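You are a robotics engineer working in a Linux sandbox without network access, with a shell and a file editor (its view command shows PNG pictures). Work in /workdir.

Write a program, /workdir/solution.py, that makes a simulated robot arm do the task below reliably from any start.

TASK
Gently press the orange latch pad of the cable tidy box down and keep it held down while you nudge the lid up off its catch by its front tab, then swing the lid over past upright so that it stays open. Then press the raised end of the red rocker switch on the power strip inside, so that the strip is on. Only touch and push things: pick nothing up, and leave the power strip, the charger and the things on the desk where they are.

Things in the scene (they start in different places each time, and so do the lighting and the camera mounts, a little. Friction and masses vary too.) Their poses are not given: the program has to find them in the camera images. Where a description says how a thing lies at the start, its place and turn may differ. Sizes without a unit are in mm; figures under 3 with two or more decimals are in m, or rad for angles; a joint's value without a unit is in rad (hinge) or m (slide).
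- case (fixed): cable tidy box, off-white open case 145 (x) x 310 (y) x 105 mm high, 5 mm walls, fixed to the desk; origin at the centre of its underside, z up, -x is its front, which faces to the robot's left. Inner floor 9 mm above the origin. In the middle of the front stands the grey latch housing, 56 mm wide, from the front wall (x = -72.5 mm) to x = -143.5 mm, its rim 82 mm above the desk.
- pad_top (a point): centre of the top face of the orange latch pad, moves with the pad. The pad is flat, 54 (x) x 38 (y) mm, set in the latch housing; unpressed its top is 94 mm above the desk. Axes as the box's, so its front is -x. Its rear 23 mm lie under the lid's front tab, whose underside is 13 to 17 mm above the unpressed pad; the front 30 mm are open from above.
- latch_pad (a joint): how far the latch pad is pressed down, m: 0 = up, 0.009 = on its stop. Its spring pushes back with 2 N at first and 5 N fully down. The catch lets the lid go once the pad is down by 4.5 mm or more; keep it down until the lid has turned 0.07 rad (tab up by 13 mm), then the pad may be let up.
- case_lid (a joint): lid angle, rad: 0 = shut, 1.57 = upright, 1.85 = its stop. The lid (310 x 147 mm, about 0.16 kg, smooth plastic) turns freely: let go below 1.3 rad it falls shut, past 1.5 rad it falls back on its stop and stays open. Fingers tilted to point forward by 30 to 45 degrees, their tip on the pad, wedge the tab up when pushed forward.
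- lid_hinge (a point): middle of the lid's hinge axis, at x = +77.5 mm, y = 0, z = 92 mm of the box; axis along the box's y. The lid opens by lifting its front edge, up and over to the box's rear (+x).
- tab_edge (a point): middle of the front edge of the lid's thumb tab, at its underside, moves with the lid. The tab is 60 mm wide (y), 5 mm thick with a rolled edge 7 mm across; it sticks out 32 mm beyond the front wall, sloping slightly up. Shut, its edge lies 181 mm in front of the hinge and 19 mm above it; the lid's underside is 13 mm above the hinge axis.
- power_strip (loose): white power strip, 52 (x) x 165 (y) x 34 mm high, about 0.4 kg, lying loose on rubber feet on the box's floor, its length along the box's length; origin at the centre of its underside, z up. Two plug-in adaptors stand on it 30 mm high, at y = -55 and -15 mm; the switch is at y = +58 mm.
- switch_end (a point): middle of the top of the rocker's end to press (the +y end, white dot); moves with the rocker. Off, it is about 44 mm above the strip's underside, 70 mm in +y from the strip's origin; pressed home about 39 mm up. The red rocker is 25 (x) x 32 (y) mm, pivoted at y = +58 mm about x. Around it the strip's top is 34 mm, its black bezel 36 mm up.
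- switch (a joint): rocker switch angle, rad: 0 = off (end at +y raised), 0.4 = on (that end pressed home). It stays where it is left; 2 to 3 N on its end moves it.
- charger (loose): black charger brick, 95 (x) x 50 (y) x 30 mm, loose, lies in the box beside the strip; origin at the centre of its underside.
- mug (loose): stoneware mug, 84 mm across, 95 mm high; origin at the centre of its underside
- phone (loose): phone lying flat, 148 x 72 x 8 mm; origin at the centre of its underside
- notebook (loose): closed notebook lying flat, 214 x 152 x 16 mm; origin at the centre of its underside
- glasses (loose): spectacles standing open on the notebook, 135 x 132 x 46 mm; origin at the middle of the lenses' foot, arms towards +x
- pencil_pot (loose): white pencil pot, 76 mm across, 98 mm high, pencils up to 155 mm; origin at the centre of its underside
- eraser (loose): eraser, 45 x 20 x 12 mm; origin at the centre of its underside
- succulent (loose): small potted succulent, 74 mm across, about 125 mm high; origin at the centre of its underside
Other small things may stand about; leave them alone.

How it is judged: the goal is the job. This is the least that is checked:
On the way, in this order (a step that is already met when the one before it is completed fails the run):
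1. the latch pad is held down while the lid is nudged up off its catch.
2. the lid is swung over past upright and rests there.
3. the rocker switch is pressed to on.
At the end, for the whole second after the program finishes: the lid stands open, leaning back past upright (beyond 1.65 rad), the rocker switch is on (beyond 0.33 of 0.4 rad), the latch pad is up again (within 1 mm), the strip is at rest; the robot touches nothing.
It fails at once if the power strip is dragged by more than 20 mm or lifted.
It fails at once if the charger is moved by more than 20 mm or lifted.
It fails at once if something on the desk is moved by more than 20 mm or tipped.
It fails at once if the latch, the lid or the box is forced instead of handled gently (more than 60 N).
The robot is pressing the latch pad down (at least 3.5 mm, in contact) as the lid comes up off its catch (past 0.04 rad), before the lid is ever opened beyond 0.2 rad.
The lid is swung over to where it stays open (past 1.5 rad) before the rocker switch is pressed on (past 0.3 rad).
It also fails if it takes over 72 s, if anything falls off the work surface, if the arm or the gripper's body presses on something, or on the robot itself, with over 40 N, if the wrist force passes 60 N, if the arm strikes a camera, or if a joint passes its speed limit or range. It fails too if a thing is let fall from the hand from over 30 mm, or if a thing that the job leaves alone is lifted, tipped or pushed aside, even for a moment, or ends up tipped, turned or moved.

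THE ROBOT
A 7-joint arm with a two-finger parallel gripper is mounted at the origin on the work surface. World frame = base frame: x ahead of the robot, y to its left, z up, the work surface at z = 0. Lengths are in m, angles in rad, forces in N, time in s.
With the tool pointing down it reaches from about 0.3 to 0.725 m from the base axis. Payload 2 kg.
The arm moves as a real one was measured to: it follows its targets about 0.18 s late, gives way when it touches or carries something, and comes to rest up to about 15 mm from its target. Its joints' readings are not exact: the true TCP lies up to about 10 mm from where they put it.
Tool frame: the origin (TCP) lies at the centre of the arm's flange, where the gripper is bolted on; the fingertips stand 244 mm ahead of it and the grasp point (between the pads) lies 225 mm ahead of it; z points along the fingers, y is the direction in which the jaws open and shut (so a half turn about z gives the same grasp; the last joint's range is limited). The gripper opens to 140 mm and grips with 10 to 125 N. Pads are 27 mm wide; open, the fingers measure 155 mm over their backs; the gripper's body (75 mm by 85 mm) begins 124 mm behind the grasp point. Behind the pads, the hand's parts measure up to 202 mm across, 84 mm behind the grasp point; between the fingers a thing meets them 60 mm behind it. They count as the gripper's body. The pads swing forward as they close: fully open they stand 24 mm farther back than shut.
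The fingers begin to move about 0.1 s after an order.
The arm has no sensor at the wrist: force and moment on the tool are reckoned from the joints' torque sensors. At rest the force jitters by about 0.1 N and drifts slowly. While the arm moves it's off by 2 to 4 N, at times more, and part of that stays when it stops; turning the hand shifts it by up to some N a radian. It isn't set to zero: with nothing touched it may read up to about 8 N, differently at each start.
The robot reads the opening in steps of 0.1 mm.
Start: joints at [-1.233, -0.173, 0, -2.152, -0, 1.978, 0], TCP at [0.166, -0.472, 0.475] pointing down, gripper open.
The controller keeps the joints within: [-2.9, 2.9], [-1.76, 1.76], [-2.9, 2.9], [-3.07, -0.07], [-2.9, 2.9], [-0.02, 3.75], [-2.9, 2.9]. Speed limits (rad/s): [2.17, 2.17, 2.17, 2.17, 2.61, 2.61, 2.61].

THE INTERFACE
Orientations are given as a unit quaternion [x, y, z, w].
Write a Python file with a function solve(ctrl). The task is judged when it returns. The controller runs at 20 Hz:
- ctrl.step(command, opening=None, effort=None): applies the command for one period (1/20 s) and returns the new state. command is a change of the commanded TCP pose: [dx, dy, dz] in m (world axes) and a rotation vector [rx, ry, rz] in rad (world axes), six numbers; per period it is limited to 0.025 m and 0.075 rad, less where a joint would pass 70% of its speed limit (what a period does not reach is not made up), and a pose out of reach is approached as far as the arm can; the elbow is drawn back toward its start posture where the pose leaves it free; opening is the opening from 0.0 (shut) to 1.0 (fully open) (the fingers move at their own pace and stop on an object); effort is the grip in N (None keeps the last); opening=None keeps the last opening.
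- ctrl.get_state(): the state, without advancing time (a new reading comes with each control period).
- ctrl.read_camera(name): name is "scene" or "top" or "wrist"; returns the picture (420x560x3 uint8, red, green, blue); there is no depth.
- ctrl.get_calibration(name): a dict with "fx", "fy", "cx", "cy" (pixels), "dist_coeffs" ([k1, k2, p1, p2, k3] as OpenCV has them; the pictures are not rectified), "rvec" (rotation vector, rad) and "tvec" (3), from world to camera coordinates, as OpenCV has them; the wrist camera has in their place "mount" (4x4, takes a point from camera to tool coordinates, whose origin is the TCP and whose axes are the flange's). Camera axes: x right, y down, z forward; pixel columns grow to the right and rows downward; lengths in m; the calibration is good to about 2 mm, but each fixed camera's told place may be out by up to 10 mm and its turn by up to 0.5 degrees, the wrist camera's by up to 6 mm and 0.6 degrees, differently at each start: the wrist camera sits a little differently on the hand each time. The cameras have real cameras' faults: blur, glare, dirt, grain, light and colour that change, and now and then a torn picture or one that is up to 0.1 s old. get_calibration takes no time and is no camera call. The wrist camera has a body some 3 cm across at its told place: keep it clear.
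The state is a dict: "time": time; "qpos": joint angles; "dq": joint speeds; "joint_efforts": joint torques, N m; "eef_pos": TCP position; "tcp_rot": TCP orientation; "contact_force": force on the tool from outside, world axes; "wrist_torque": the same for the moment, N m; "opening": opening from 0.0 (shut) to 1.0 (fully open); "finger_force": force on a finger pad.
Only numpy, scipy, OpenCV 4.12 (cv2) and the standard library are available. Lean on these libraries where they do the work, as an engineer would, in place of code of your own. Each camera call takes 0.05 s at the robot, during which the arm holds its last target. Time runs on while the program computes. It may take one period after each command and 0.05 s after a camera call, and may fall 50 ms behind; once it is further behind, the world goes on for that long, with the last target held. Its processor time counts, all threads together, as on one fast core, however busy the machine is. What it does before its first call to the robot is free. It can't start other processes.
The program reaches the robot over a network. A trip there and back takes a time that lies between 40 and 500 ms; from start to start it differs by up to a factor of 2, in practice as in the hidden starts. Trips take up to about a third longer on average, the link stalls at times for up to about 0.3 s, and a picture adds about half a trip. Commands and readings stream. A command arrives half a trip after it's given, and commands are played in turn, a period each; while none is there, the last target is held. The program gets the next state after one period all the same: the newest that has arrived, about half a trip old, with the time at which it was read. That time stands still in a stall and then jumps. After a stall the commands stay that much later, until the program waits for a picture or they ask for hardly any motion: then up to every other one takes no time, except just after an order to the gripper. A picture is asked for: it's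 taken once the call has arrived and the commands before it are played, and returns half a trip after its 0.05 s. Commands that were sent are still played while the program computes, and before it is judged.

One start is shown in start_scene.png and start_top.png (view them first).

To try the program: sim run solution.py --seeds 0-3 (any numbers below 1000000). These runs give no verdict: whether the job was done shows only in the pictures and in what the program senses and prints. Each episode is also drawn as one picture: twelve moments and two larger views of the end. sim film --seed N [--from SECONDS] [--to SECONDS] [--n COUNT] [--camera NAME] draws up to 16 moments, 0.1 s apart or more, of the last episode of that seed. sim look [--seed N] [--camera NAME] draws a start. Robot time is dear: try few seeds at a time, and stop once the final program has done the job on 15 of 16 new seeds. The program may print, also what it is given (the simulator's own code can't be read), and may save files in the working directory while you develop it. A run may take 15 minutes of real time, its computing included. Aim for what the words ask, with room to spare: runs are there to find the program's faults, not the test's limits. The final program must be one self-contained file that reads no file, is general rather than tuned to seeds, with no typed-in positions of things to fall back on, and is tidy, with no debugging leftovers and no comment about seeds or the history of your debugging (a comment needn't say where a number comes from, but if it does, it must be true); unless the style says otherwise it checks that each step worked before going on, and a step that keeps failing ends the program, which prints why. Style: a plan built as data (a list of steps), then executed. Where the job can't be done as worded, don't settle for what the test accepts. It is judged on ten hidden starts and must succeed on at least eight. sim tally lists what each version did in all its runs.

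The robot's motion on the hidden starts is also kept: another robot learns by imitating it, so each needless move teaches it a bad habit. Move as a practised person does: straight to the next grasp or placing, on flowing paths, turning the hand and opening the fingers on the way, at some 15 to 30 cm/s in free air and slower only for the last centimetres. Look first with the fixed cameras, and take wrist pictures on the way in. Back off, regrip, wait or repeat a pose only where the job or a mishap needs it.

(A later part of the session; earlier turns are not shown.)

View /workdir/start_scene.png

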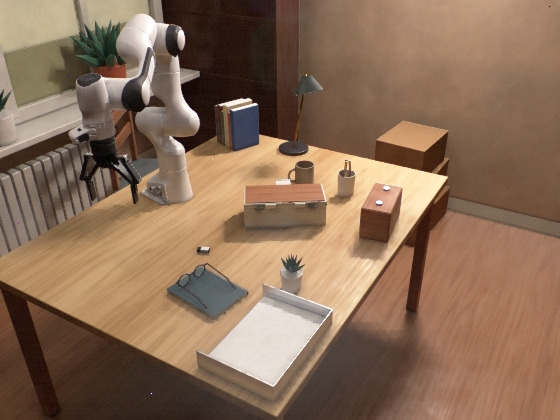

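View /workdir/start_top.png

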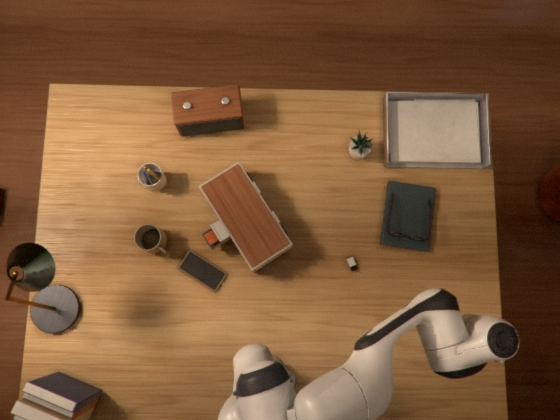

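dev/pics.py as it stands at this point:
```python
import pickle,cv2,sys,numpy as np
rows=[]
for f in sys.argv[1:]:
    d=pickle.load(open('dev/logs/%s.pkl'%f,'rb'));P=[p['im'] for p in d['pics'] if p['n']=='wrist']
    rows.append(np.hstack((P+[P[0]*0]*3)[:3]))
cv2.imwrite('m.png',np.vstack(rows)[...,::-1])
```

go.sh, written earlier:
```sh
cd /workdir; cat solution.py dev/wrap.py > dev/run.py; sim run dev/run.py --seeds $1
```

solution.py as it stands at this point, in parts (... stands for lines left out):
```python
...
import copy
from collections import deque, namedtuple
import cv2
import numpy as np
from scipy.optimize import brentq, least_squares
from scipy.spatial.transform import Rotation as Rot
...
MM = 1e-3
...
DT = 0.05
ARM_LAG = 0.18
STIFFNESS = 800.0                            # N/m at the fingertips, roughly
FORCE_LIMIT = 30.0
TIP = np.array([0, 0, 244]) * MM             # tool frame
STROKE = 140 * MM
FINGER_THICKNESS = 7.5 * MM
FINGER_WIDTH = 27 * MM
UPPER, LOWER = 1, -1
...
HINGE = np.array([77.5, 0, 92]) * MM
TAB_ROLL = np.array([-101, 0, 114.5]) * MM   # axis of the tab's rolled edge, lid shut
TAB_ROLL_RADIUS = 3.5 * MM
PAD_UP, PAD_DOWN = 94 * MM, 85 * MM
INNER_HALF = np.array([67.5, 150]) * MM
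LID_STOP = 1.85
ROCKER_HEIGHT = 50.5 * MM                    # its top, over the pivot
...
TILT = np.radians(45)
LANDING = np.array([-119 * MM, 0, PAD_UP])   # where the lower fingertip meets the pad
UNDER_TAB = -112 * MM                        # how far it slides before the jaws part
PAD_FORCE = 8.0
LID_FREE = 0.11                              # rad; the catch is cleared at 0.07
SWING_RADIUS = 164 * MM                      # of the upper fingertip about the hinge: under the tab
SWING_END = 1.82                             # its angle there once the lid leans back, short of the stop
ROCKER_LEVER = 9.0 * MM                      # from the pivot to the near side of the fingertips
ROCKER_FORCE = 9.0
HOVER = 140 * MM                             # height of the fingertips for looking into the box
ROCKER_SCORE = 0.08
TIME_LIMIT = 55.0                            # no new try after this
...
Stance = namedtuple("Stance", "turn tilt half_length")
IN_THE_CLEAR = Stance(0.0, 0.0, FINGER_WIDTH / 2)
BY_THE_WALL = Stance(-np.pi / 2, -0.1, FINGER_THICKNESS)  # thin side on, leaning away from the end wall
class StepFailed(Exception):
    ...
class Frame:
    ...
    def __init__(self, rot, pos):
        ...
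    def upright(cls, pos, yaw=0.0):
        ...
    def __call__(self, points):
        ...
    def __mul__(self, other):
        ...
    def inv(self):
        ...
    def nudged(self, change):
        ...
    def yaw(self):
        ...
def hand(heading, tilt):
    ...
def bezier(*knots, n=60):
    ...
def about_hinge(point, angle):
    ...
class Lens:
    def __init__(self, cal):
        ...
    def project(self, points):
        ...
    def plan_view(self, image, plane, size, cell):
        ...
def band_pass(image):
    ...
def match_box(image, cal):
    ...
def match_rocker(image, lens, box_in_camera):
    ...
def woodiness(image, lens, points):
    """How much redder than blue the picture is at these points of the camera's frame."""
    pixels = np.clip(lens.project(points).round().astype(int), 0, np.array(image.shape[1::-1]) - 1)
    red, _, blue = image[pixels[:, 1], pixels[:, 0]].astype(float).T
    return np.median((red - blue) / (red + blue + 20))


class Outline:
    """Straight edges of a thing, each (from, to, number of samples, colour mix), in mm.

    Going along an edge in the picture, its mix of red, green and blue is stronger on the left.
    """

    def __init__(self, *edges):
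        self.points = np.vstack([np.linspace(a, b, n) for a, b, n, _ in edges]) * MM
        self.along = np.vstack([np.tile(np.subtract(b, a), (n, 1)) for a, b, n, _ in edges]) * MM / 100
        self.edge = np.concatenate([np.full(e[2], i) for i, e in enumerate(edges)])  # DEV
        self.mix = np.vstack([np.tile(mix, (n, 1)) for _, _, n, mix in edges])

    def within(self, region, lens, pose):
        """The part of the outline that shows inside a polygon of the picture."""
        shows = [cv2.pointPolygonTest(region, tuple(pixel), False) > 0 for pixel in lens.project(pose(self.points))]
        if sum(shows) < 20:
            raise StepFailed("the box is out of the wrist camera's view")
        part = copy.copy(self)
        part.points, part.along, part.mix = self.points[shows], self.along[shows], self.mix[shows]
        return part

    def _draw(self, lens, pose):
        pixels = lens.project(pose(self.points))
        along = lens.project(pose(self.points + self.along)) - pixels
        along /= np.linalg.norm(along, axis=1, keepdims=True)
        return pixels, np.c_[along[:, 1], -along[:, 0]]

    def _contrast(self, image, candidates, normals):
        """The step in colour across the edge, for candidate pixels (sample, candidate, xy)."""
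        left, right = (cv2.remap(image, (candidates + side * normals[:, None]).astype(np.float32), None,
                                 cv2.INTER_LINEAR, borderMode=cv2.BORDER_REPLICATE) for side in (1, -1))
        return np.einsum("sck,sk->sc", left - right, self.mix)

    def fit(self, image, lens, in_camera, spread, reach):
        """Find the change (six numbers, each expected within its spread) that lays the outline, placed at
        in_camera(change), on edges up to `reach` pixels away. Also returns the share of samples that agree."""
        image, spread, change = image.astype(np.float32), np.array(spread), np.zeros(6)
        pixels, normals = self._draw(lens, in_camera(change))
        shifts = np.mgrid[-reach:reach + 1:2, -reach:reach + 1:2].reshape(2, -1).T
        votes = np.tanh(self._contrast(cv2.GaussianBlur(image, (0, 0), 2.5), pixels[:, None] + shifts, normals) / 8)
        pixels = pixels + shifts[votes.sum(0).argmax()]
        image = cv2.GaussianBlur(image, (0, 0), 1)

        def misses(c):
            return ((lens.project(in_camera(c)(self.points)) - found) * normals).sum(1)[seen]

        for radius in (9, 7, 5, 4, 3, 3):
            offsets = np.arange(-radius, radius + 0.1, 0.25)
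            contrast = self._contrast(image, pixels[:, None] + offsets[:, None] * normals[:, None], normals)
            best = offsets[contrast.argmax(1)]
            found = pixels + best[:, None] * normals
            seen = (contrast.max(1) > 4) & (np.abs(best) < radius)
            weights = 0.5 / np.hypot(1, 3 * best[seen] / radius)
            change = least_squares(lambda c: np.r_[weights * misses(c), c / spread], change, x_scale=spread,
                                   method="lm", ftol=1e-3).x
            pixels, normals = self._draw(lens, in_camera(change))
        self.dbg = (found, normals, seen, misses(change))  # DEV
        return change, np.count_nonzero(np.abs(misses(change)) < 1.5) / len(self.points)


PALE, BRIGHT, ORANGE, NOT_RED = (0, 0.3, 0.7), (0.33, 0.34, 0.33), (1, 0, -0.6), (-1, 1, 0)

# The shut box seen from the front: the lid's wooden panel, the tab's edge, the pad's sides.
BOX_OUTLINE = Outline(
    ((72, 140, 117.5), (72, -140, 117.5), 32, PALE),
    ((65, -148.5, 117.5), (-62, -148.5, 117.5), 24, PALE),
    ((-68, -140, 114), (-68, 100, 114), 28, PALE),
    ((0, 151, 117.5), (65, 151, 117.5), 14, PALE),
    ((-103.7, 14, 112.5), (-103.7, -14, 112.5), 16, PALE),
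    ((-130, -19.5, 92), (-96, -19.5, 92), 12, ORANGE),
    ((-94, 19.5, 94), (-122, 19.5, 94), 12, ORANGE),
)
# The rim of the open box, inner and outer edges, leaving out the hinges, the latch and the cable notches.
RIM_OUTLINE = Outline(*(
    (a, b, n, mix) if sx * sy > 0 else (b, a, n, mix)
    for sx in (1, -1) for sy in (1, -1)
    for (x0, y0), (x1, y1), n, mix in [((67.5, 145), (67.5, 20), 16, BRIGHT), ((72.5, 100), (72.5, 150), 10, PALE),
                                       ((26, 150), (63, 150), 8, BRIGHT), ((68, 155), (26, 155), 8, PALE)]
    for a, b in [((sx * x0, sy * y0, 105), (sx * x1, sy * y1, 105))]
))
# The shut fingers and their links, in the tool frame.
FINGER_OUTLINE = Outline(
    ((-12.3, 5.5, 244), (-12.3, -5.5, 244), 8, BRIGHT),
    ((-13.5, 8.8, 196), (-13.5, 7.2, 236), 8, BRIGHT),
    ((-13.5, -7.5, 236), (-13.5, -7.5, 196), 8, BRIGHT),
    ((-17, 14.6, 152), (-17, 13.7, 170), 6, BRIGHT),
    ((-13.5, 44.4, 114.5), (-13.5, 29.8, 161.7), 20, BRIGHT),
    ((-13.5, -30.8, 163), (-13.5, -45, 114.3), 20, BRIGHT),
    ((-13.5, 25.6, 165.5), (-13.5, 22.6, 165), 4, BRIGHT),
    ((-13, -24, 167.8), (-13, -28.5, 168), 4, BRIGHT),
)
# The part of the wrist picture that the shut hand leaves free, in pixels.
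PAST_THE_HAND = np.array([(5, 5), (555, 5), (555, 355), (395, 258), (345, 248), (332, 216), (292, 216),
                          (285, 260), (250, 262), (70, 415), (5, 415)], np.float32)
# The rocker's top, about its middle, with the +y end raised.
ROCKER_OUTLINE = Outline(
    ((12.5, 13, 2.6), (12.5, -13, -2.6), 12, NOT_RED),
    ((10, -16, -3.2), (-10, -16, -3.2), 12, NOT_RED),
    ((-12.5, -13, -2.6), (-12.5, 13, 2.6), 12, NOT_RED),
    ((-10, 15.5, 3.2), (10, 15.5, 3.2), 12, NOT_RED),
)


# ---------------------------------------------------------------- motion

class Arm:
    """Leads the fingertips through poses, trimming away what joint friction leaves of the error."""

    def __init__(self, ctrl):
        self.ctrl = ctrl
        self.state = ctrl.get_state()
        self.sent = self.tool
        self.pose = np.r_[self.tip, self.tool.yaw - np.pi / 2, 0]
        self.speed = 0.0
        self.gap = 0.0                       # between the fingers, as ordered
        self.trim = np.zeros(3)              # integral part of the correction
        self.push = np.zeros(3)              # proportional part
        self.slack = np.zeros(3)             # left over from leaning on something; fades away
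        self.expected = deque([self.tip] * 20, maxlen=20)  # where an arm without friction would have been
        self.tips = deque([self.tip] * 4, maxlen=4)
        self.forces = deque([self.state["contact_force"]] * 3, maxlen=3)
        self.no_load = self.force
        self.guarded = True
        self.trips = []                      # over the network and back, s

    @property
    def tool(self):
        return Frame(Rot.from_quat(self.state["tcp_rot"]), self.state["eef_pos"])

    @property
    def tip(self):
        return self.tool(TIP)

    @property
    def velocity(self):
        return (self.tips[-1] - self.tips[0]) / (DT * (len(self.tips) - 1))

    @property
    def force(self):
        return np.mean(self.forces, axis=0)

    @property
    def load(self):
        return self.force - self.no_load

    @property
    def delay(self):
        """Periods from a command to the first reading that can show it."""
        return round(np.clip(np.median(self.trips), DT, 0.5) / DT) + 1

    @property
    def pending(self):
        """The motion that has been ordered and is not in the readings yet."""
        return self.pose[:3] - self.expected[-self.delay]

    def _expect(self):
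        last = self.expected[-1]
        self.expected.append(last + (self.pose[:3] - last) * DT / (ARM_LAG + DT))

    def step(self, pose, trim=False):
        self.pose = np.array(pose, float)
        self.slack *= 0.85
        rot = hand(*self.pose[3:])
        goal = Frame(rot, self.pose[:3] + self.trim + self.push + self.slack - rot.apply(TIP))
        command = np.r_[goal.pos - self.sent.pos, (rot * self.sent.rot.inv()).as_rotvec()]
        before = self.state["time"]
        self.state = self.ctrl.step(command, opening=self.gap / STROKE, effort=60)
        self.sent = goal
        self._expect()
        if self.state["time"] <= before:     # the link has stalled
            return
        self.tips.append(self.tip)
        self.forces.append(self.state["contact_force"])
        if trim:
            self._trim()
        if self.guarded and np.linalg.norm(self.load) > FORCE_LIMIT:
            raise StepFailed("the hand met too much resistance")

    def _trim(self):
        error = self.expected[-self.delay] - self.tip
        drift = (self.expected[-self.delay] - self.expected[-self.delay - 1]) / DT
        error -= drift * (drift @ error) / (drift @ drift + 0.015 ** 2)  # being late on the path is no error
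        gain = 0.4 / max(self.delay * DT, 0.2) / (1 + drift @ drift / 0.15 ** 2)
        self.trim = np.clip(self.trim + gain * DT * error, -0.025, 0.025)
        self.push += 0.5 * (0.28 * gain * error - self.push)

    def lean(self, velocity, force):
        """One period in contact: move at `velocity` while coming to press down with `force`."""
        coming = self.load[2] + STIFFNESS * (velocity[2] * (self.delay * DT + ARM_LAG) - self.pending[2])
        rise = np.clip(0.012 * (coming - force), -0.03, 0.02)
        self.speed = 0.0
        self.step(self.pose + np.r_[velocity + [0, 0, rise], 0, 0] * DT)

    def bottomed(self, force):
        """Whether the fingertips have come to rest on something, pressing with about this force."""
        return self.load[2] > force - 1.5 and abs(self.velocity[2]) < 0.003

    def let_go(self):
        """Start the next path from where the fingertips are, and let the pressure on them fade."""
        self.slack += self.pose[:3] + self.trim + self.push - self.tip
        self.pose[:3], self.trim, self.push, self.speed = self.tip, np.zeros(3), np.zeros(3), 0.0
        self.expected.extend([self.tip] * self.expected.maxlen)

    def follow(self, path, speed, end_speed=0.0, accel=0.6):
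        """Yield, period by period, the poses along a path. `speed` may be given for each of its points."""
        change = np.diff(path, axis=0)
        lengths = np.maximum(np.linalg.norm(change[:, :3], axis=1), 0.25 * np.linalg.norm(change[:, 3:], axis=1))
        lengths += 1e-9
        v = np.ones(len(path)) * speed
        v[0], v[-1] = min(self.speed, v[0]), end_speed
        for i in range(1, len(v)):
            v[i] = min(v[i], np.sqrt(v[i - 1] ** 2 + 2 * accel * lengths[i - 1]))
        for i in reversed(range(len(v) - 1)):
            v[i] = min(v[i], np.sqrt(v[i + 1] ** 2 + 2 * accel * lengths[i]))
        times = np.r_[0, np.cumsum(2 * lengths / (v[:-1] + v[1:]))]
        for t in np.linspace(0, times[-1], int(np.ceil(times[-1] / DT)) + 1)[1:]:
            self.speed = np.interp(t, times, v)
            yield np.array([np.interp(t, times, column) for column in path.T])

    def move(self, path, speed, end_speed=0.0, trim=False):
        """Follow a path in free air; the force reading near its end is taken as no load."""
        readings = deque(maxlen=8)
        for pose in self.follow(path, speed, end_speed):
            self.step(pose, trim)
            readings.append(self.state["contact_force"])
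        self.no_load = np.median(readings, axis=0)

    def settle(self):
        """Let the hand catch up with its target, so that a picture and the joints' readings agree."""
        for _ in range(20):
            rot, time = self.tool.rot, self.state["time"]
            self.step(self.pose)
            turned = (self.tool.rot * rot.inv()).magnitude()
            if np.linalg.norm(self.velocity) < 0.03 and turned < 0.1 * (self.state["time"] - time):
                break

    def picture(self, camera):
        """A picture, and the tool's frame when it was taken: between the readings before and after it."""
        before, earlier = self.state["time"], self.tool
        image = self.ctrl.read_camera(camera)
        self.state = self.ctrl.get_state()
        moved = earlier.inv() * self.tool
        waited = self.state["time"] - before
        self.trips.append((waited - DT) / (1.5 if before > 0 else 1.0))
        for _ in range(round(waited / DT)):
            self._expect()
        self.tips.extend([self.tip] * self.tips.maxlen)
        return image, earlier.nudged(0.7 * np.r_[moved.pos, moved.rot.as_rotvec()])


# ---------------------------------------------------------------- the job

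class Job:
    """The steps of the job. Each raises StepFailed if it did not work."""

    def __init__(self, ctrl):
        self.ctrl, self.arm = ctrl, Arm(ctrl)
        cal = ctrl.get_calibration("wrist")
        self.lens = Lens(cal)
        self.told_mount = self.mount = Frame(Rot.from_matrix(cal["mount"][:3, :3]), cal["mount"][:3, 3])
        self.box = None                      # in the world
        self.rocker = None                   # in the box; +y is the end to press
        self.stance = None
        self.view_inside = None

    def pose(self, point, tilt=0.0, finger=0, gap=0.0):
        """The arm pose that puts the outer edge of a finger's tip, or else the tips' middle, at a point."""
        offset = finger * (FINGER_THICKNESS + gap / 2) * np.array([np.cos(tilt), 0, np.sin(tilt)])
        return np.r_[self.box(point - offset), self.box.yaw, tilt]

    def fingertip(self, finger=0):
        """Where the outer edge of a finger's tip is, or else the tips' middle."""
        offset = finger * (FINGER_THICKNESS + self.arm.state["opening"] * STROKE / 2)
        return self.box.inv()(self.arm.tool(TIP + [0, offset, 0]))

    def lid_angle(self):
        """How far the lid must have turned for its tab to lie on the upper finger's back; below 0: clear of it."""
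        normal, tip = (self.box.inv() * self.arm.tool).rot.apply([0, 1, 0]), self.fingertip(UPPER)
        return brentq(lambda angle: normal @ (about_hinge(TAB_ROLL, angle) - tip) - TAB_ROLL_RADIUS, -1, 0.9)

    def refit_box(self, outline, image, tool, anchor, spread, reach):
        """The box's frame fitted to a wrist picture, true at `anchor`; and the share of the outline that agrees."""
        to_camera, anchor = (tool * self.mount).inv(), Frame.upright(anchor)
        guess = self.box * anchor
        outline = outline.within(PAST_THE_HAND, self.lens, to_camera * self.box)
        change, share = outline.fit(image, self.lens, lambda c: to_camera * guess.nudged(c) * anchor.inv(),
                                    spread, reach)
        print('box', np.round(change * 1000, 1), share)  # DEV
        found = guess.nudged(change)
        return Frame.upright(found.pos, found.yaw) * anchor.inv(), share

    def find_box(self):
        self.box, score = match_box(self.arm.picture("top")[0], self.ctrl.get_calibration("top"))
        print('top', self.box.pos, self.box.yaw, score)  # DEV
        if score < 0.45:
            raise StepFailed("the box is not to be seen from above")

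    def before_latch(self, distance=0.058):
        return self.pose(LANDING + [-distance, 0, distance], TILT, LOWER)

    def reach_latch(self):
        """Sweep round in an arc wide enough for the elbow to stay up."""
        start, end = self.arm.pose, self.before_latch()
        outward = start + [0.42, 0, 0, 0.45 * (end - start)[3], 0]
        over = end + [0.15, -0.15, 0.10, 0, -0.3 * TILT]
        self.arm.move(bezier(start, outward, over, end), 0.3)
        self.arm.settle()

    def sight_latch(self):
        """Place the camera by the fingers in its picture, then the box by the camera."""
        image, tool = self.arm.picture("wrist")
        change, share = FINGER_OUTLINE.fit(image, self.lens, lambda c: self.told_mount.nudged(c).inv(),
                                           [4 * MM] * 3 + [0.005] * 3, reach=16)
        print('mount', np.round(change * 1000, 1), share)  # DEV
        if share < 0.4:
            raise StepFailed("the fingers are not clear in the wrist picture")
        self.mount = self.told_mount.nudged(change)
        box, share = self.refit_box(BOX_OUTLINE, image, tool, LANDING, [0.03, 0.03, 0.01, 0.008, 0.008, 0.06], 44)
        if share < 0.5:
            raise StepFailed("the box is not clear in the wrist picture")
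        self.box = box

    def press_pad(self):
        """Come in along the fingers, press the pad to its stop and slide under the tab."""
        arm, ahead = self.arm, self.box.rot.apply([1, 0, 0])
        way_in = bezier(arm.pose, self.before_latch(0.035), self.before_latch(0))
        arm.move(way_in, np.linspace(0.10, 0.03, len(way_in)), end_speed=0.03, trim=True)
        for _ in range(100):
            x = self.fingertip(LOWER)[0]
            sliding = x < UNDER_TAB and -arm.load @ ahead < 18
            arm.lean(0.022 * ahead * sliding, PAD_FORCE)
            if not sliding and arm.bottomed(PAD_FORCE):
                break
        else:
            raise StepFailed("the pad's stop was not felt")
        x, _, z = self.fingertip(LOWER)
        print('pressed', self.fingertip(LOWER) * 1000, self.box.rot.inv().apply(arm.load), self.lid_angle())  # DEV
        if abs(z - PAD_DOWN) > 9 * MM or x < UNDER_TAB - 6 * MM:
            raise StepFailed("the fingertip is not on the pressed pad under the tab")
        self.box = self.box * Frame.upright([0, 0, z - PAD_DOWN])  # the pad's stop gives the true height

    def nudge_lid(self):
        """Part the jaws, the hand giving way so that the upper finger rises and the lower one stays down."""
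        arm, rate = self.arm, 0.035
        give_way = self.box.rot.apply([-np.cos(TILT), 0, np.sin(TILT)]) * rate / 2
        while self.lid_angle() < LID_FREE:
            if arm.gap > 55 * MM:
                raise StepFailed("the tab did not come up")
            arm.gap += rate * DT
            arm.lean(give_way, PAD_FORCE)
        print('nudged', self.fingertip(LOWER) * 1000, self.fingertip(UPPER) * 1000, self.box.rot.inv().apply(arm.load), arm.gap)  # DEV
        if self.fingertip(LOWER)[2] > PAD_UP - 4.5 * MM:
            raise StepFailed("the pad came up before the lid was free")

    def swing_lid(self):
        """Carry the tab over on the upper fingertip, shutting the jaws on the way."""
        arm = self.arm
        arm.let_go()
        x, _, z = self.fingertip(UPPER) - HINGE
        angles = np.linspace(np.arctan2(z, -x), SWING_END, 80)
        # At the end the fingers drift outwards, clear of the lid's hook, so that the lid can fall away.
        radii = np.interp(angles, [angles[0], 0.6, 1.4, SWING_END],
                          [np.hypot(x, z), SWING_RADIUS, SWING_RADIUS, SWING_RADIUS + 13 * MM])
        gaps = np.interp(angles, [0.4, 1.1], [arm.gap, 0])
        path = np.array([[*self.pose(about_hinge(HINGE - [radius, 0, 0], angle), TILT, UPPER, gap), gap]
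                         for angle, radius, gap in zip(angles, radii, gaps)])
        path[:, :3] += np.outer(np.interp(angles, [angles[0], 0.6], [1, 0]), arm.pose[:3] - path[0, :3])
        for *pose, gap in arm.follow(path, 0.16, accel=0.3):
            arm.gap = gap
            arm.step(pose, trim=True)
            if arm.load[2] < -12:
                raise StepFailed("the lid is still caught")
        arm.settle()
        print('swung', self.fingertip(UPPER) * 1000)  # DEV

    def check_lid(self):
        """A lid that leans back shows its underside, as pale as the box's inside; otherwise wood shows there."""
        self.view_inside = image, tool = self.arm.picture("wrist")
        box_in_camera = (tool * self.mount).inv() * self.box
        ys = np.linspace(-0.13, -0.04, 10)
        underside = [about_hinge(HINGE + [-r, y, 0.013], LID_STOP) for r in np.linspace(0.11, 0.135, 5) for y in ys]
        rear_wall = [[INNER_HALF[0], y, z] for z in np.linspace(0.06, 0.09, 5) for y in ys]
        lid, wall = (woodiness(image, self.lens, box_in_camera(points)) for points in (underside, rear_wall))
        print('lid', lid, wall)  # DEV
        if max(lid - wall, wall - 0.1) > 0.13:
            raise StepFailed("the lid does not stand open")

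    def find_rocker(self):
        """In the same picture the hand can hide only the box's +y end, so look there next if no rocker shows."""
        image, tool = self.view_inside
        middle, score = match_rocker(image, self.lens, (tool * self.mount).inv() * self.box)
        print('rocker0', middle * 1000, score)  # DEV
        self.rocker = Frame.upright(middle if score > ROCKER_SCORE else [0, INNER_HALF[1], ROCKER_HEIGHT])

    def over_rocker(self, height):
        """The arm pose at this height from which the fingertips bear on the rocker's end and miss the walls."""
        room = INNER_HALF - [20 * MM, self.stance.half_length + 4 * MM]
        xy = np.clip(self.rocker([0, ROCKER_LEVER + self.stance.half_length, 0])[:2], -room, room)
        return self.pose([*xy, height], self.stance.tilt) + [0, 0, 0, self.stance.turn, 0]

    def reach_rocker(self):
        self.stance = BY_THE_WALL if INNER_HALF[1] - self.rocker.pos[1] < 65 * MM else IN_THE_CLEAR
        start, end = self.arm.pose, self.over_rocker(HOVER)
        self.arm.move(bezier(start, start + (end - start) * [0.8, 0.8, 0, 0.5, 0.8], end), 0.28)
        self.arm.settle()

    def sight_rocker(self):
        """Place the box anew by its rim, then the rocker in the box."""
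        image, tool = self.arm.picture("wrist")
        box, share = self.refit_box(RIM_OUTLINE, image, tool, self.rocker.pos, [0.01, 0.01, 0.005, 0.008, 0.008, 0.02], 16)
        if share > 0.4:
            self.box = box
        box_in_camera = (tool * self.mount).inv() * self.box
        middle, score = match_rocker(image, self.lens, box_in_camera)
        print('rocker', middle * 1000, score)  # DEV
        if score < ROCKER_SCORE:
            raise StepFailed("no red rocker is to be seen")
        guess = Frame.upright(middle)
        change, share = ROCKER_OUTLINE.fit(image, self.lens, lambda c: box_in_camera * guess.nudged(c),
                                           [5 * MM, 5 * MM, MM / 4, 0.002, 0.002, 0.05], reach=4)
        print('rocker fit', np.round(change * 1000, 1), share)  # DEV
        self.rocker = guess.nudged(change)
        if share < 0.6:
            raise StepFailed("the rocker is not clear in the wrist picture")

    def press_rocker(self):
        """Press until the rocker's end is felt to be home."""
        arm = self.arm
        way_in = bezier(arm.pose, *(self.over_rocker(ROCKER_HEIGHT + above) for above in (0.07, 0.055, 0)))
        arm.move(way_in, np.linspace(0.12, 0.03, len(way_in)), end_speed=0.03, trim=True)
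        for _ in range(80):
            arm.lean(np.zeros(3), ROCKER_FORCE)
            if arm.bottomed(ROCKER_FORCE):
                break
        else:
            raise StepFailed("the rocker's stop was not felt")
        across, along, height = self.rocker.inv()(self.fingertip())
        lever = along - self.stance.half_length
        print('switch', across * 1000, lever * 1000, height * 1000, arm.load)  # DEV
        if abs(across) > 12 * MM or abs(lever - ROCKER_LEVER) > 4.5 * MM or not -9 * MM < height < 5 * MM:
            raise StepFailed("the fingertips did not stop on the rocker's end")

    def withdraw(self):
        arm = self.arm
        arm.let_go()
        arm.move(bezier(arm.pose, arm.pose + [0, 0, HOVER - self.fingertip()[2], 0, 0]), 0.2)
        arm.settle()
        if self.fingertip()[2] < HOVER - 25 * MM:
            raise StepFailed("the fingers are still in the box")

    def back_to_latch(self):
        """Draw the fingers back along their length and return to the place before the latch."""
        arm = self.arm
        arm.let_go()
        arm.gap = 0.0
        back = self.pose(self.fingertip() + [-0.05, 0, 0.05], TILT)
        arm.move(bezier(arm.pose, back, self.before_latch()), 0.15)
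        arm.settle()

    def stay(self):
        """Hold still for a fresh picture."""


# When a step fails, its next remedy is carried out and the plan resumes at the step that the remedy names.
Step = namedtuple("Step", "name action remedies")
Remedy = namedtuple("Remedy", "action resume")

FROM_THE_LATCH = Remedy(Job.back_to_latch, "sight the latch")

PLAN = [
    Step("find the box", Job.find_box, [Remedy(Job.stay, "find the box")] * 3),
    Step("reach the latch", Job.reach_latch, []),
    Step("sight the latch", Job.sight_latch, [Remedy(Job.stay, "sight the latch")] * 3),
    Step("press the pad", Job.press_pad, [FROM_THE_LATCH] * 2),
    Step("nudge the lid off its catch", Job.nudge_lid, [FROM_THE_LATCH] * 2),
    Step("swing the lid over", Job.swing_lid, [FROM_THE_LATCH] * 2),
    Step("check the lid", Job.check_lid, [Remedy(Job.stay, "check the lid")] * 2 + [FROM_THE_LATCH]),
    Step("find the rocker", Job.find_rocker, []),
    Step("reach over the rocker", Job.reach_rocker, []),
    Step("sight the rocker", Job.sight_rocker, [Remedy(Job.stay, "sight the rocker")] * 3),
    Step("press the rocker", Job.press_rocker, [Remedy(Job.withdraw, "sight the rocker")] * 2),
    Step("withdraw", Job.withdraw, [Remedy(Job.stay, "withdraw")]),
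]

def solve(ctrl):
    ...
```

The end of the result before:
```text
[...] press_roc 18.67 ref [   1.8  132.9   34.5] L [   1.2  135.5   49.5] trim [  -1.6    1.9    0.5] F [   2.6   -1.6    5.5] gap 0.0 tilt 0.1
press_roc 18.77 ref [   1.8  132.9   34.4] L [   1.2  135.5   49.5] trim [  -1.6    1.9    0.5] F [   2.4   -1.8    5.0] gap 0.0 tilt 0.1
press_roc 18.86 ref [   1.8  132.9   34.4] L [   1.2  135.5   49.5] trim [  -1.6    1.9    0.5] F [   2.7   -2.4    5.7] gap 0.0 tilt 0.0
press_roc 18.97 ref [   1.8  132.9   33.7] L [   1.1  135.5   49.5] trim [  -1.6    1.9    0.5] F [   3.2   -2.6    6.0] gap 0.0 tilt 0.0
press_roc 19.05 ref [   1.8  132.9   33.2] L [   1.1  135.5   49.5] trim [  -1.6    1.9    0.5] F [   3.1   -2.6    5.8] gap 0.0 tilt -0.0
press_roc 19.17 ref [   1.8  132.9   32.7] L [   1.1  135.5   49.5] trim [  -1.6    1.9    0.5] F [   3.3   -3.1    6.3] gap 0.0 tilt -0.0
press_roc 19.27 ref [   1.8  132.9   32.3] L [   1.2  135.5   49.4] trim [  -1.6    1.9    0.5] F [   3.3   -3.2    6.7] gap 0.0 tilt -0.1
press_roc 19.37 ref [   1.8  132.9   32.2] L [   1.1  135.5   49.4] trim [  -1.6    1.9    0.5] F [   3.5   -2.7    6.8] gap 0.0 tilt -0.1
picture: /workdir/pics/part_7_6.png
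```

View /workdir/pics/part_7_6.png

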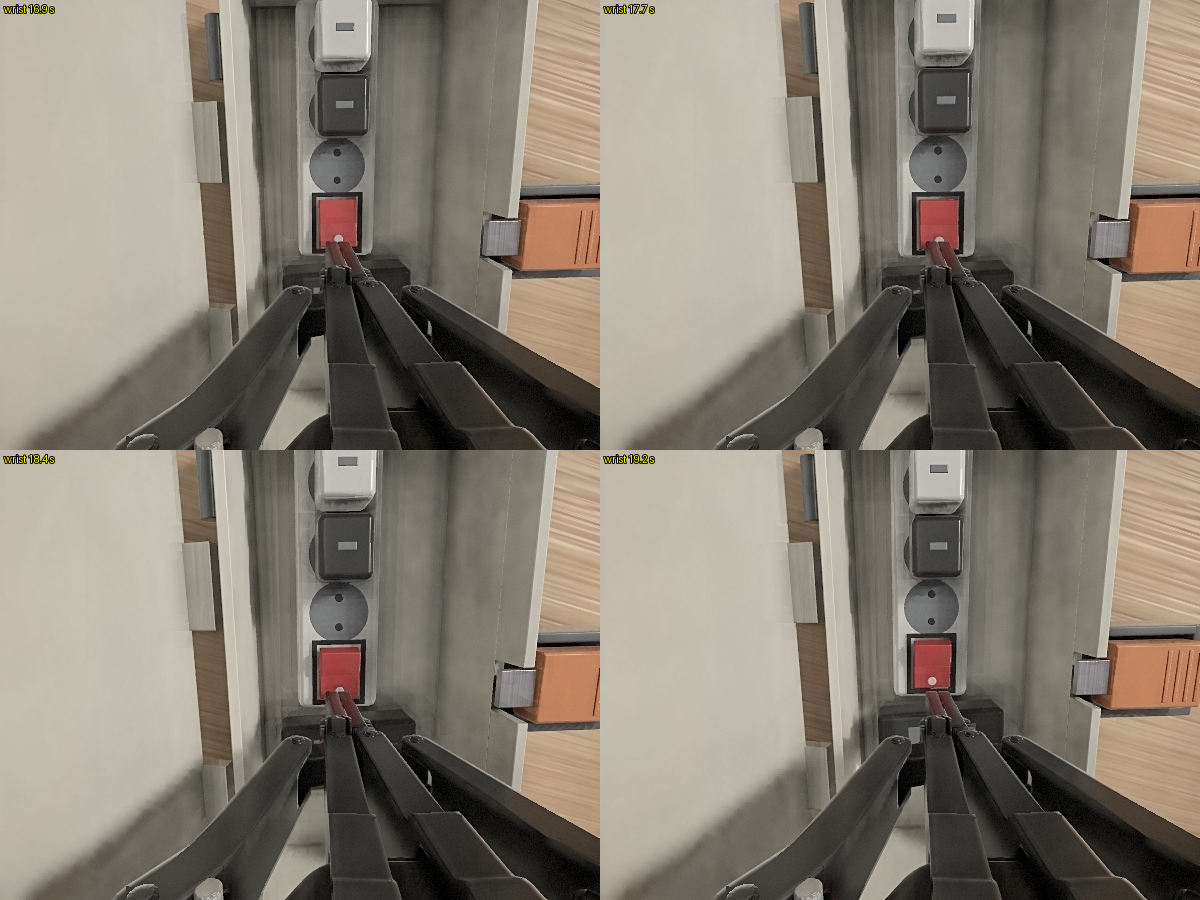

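```bash
cd /workdir; python3 - <<'E'
s=open('solution.py').read()
s=s.replace('''

# ---------------------------------------------------------------- motion''','''# The outside of its black bezel, in the same frame.
BEZEL_OUTLINE = Outline(
    ((15.3, 16, -5.5), (15.3, -16, -5.5), 12, PALE),
    ((13, -19, -5.5), (-13, -19, -5.5), 14, PALE),
    ((-15.3, -16, -5.5), (-15.3, 16, -5.5), 12, PALE),
    ((-13, 19, -5.5), (13, 19, -5.5), 14, PALE),
)


# ---------------------------------------------------------------- motion''')
s=s.replace('''    def sight_rocker(self):
        """Place the box anew by its rim, then the rocker in the box."""''','''    def locate_rocker(self):
        """Place the box anew by its rim, then the rocker in the box. Returns the rocker's offset in its bezel."""''')
s=s.replace('''        change, share = ROCKER_OUTLINE.fit(image, self.lens, lambda c: box_in_camera * guess.nudged(c),
                                           [5 * MM, 5 * MM, MM / 4, 0.002, 0.002, 0.05], reach=4)
        print('rocker fit', np.round(change * 1000, 1), share)  # DEV
        self.rocker = guess.nudged(change)
        if share < 0.6:
            raise StepFailed("the rocker is not clear in the wrist picture")
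''','''        spread = [5 * MM, 5 * MM, MM / 4, 0.002, 0.002, 0.05]
        change, share = ROCKER_OUTLINE.fit(image, self.lens, lambda c: box_in_camera * guess.nudged(c), spread, 4)
        print('rocker fit', np.round(change * 1000, 1), share)  # DEV
        if share < 0.6:
            raise StepFailed("the rocker is not clear in the wrist picture")
        self.rocker = guess.nudged(change)
        change, share = BEZEL_OUTLINE.fit(image, self.lens, lambda c: box_in_camera * self.rocker.nudged(c), spread, 2)
        print('bezel', np.round(change * 1000, 2), share)  # DEV
        return -change[1]

    def sight_rocker(self):
        self.locate_rocker()

    def check_rocker(self):
        self.locate_rocker()
''')
s=s.replace('''"withdraw")]),
''','''"withdraw")]),
    Step("check the rocker", Job.check_rocker, []),
''')
s=s.replace('''        path = np.array([[*self.pose(about_hinge(HINGE - [radius, 0, 0], angle), TILT, UPPER, gap), gap]
                         for angle, radius, gap in zip(angles, radii, gaps)])''','''        tilts = np.interp(angles, [0.9, SWING_END], [TILT, TILT - 0.1])  # brings the box's inside into view
        path = np.array([[*self.pose(about_hinge(HINGE - [radius, 0, 0], angle), tilt, UPPER, gap), gap]
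                         for angle, radius, tilt, gap in zip(angles, radii, tilts, gaps)])''')
s=s.replace("abs(lever - ROCKER_LEVER) > 4.5 * MM","not 5 * MM < lever < 17 * MM")
open('solution.py','w').write(s)
E
sed -i 's/\*3)\[:3\]/*4)[:4]/' dev/pics.py
rm dev/logs/*; sh dev/go.sh 2-5 | grep -v -e '^    top' -e 'rocker \['; python3 dev/pics.py $(ls -tr dev/logs | tail -4 | sed 's/.pkl//'); cp dev/logs/* dev/keep
```

View /workdir/m.png

```text
seed 2: ran (21.26 s, 0.26 s of it while the program computed)
  peaks (forces smoothed over 0.04 s; joint_speed as a share of its limit): {'wrist_N': 12.55, 'joint_speed': 0.39}
  printed:
    mount [-0.5 -3.4 -0.9 -1.3 -2.2 -1.6] 0.9743589743589743
    box [  3.    2.9   1.1  17.3  -5.7 -10.5] 0.9459459459459459
    pressed [-107.08916841    3.84354004   88.85857116] [-6.68578407 -2.33111825  6.63557345] -0.027027768271053125
    nudged [-114.2122759     4.27469252   84.53324985] [-83.04441416   4.05270568 116.15405181] [ 0.47443742 -1.08015935  5.31735428] 0.04025000000000002
    swung [120.83310472  -3.44457463 259.92715254]
    lid 0.024155545432141177 0.06346219227804034
    rocker0 [  1.5 116.   50.5] 0.2470848262310028
    box [ 3.3 -7.8 -1.4  1.2  0.7  4.6] 0.8656716417910447
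    rocker fit [  0.1   0.5   0.   -0.   -0.  -18.1] 1.0
    bezel [-0.39 -1.56  0.01 -0.   -0.03  4.03] 0.40384615384615385
    switch -0.45250306916734756 11.620099707870251 -1.2925098110412452 [-3.37435789  0.1925849   8.50483203]
    box [ 0.   0.4 -0.9  1.4  0.7 -0.4] 0.8870967741935484
    rocker fit [-0.8  1.3  0.  -0.  -0.   8. ] 0.9791666666666666
    bezel [-0.66 -0.91  0.02  0.01 -0.03  0.21] 0.40384615384615385
    The lid stands open and the rocker has been pressed home.
    LOG /workdir/dev/logs/11355.pkl
seed 3: ran (21.4 s, 0.27 s of it while the program computed)
  peaks (forces smoothed over 0.04 s; joint_speed as a share of its limit): {'wrist_N': 11.93, 'joint_speed': 0.4}
  printed:
    mount [-0.6  0.3  1.6  0.3  1.4  2.4] 0.9615384615384616
    box [-9.  15.1  6.7  9.4 -4.1 -0.9] 0.990909090909091
    pressed [-105.63477493    5.20122972   82.82160193] [-3.66460322 -3.03409294  7.33162369] -0.051504202572831705
    nudged [-107.61377489    5.57411322   84.76452577] [-80.42590704   5.34405263 113.14157484] [ 2.75692334 -1.8448858   5.30771587] 0.03675000000000002
    swung [120.33210031  -6.28554644 262.97241906]
    lid 0.04950495049504951 0.06404647983595352
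    rocker0 [  7.5 111.   50.5] 0.3398462235927582
    box [ 6.8 -8.6  0.5  0.8  0.3 10.2] 0.7761194029850746
    rocker fit [  0.2  -0.4   0.   -0.   -0.  -15.4] 1.0
    bezel [-2.400e-01 -5.000e-01  2.000e-02  1.000e-02 -3.000e-02  1.264e+01] 0.40384615384615385
    switch -0.22885337266255001 12.101623979995722 -2.813854589473461 [-0.71780453 -2.07896126  7.60594446]
    box [ 0.3 -0.1  0.7  0.1  0.3 -5.2] 0.9516129032258065
    rocker fit [-0.1  1.6  0.  -0.  -0.  28.4] 0.9583333333333334
    bezel [-0.78 -1.18  0.02  0.01 -0.03  4.69] 0.34615384615384615
    The lid stands open and the rocker has been pressed home.
    LOG /workdir/dev/logs/65082.pkl
seed 4: ran (20.82 s, 0.28 s of it while the program computed)
  peaks (forces smoothed over 0.04 s; joint_speed as a share of its limit): {'wrist_N': 10.86, 'joint_speed': 0.37}
  printed:
    mount [-0.4  3.2 -1.9  0.6  1.   1.8] 0.9615384615384616
    box [  3.6  20.3   1.6  13.9  -2.1 -14.4] 0.9454545454545454
    pressed [-107.57079098    4.39482655   88.88682259] [-7.46043289  0.91681955  6.54738199] -0.031648970039947905
    nudged [-109.39592003    4.45028281   84.54789219] [-81.28362094   3.23077472 113.67625363] [0.57142565 0.99924407 9.11331857] 0.033250000000000016
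    swung [120.06767733  -2.14243246 259.97403728]
    lid 0.01338432122370937 0.06397315582714971
    rocker0 [ 14.5 112.   50.5] 0.31273457407951355
    box [ 5.9 -4.2 -8.1  4.1  1.5 28.2] 0.582089552238806
    rocker fit [ -0.2  -0.5   0.   -0.   -0.  -11. ] 0.8333333333333334
    bezel [-1.58 -0.76  0.01  0.01 -0.    4.5 ] 0.3269230769230769
    switch -1.0652229862272156 11.28528960550889 4.986931002048771 [-0.79521937  0.854187    7.69260029]
    box [-0.3  1.  -2.5  1.6  0.7  2. ] 0.640625
    rocker fit [-0.7  1.5  0.  -0.  -0.  -1.4] 0.9791666666666666
    bezel [ -1.33   1.53  -0.    -0.     0.   -13.21] 0.6923076923076923
    The lid stands open and the rocker has been pressed home.
    LOG /workdir/dev/logs/56838.pkl
seed 5: ran (20.02 s, 0.28 s of it while the program computed)
  peaks (forces smoothed over 0.04 s; joint_speed as a share of its limit): {'wrist_N': 14.21, 'joint_speed': 0.46}
  printed:
    mount [-1.3  4.8 -0.8 -2.6 -0.8  0.4] 0.9615384615384616
    box [ 1.2 12.1  5.7 21.  -3.8 10.5] 0.9734513274336283
    pressed [-107.8504702     2.16641647   84.984685  ] [-6.15875511 -3.35499177  6.57390849] -0.05173731875794383
    nudged [-112.80391835    2.61210096   84.63234971] [-83.00140274   1.28497982 115.18294401] [ 0.04227503 -0.67966681  6.30759773] 0.03675000000000002
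    swung [125.16013361  -3.63263687 262.81662573]
    lid 0.0787347096917031 0.0687998068099493
    rocker0 [-2.5 -7.  50.5] 0.22703948616981506
    box [ 4.   0.  -0.5 -0.7  0.1  7.6] 0.7894736842105263
    rocker fit [  0.1   2.4   0.   -0.    0.  -17.1] 1.0
    bezel [ 0.04 -0.06  0.02  0.03  0.01  3.34] 0.6346153846153846
    switch -0.5262766398362231 11.116704067553217 -3.7794676258312703 [-3.79692328 -1.58516039 10.01959695]
    box [-0.   0.  -0.  -1.1  0.   0.3] 0.8035714285714286
    rocker fit [ -1.6   1.8   0.   -0.    0.  -25. ] 1.0
    bezel [-0.56 -0.73  0.02  0.03  0.01 -1.7 ] 0.5384615384615384
    The lid stands open and the rocker has been pressed home.
    LOG /workdir/dev/logs/37239.pkl
seed 2 drawn, picture: /workdir/pics/film_19_2.png
seed 3 drawn, picture: /workdir/pics/film_19_3.png
seed 4 drawn, picture: /workdir/pics/film_19_4.png
seed 5 drawn, picture: /workdir/pics/film_19_5.png
4 run
```

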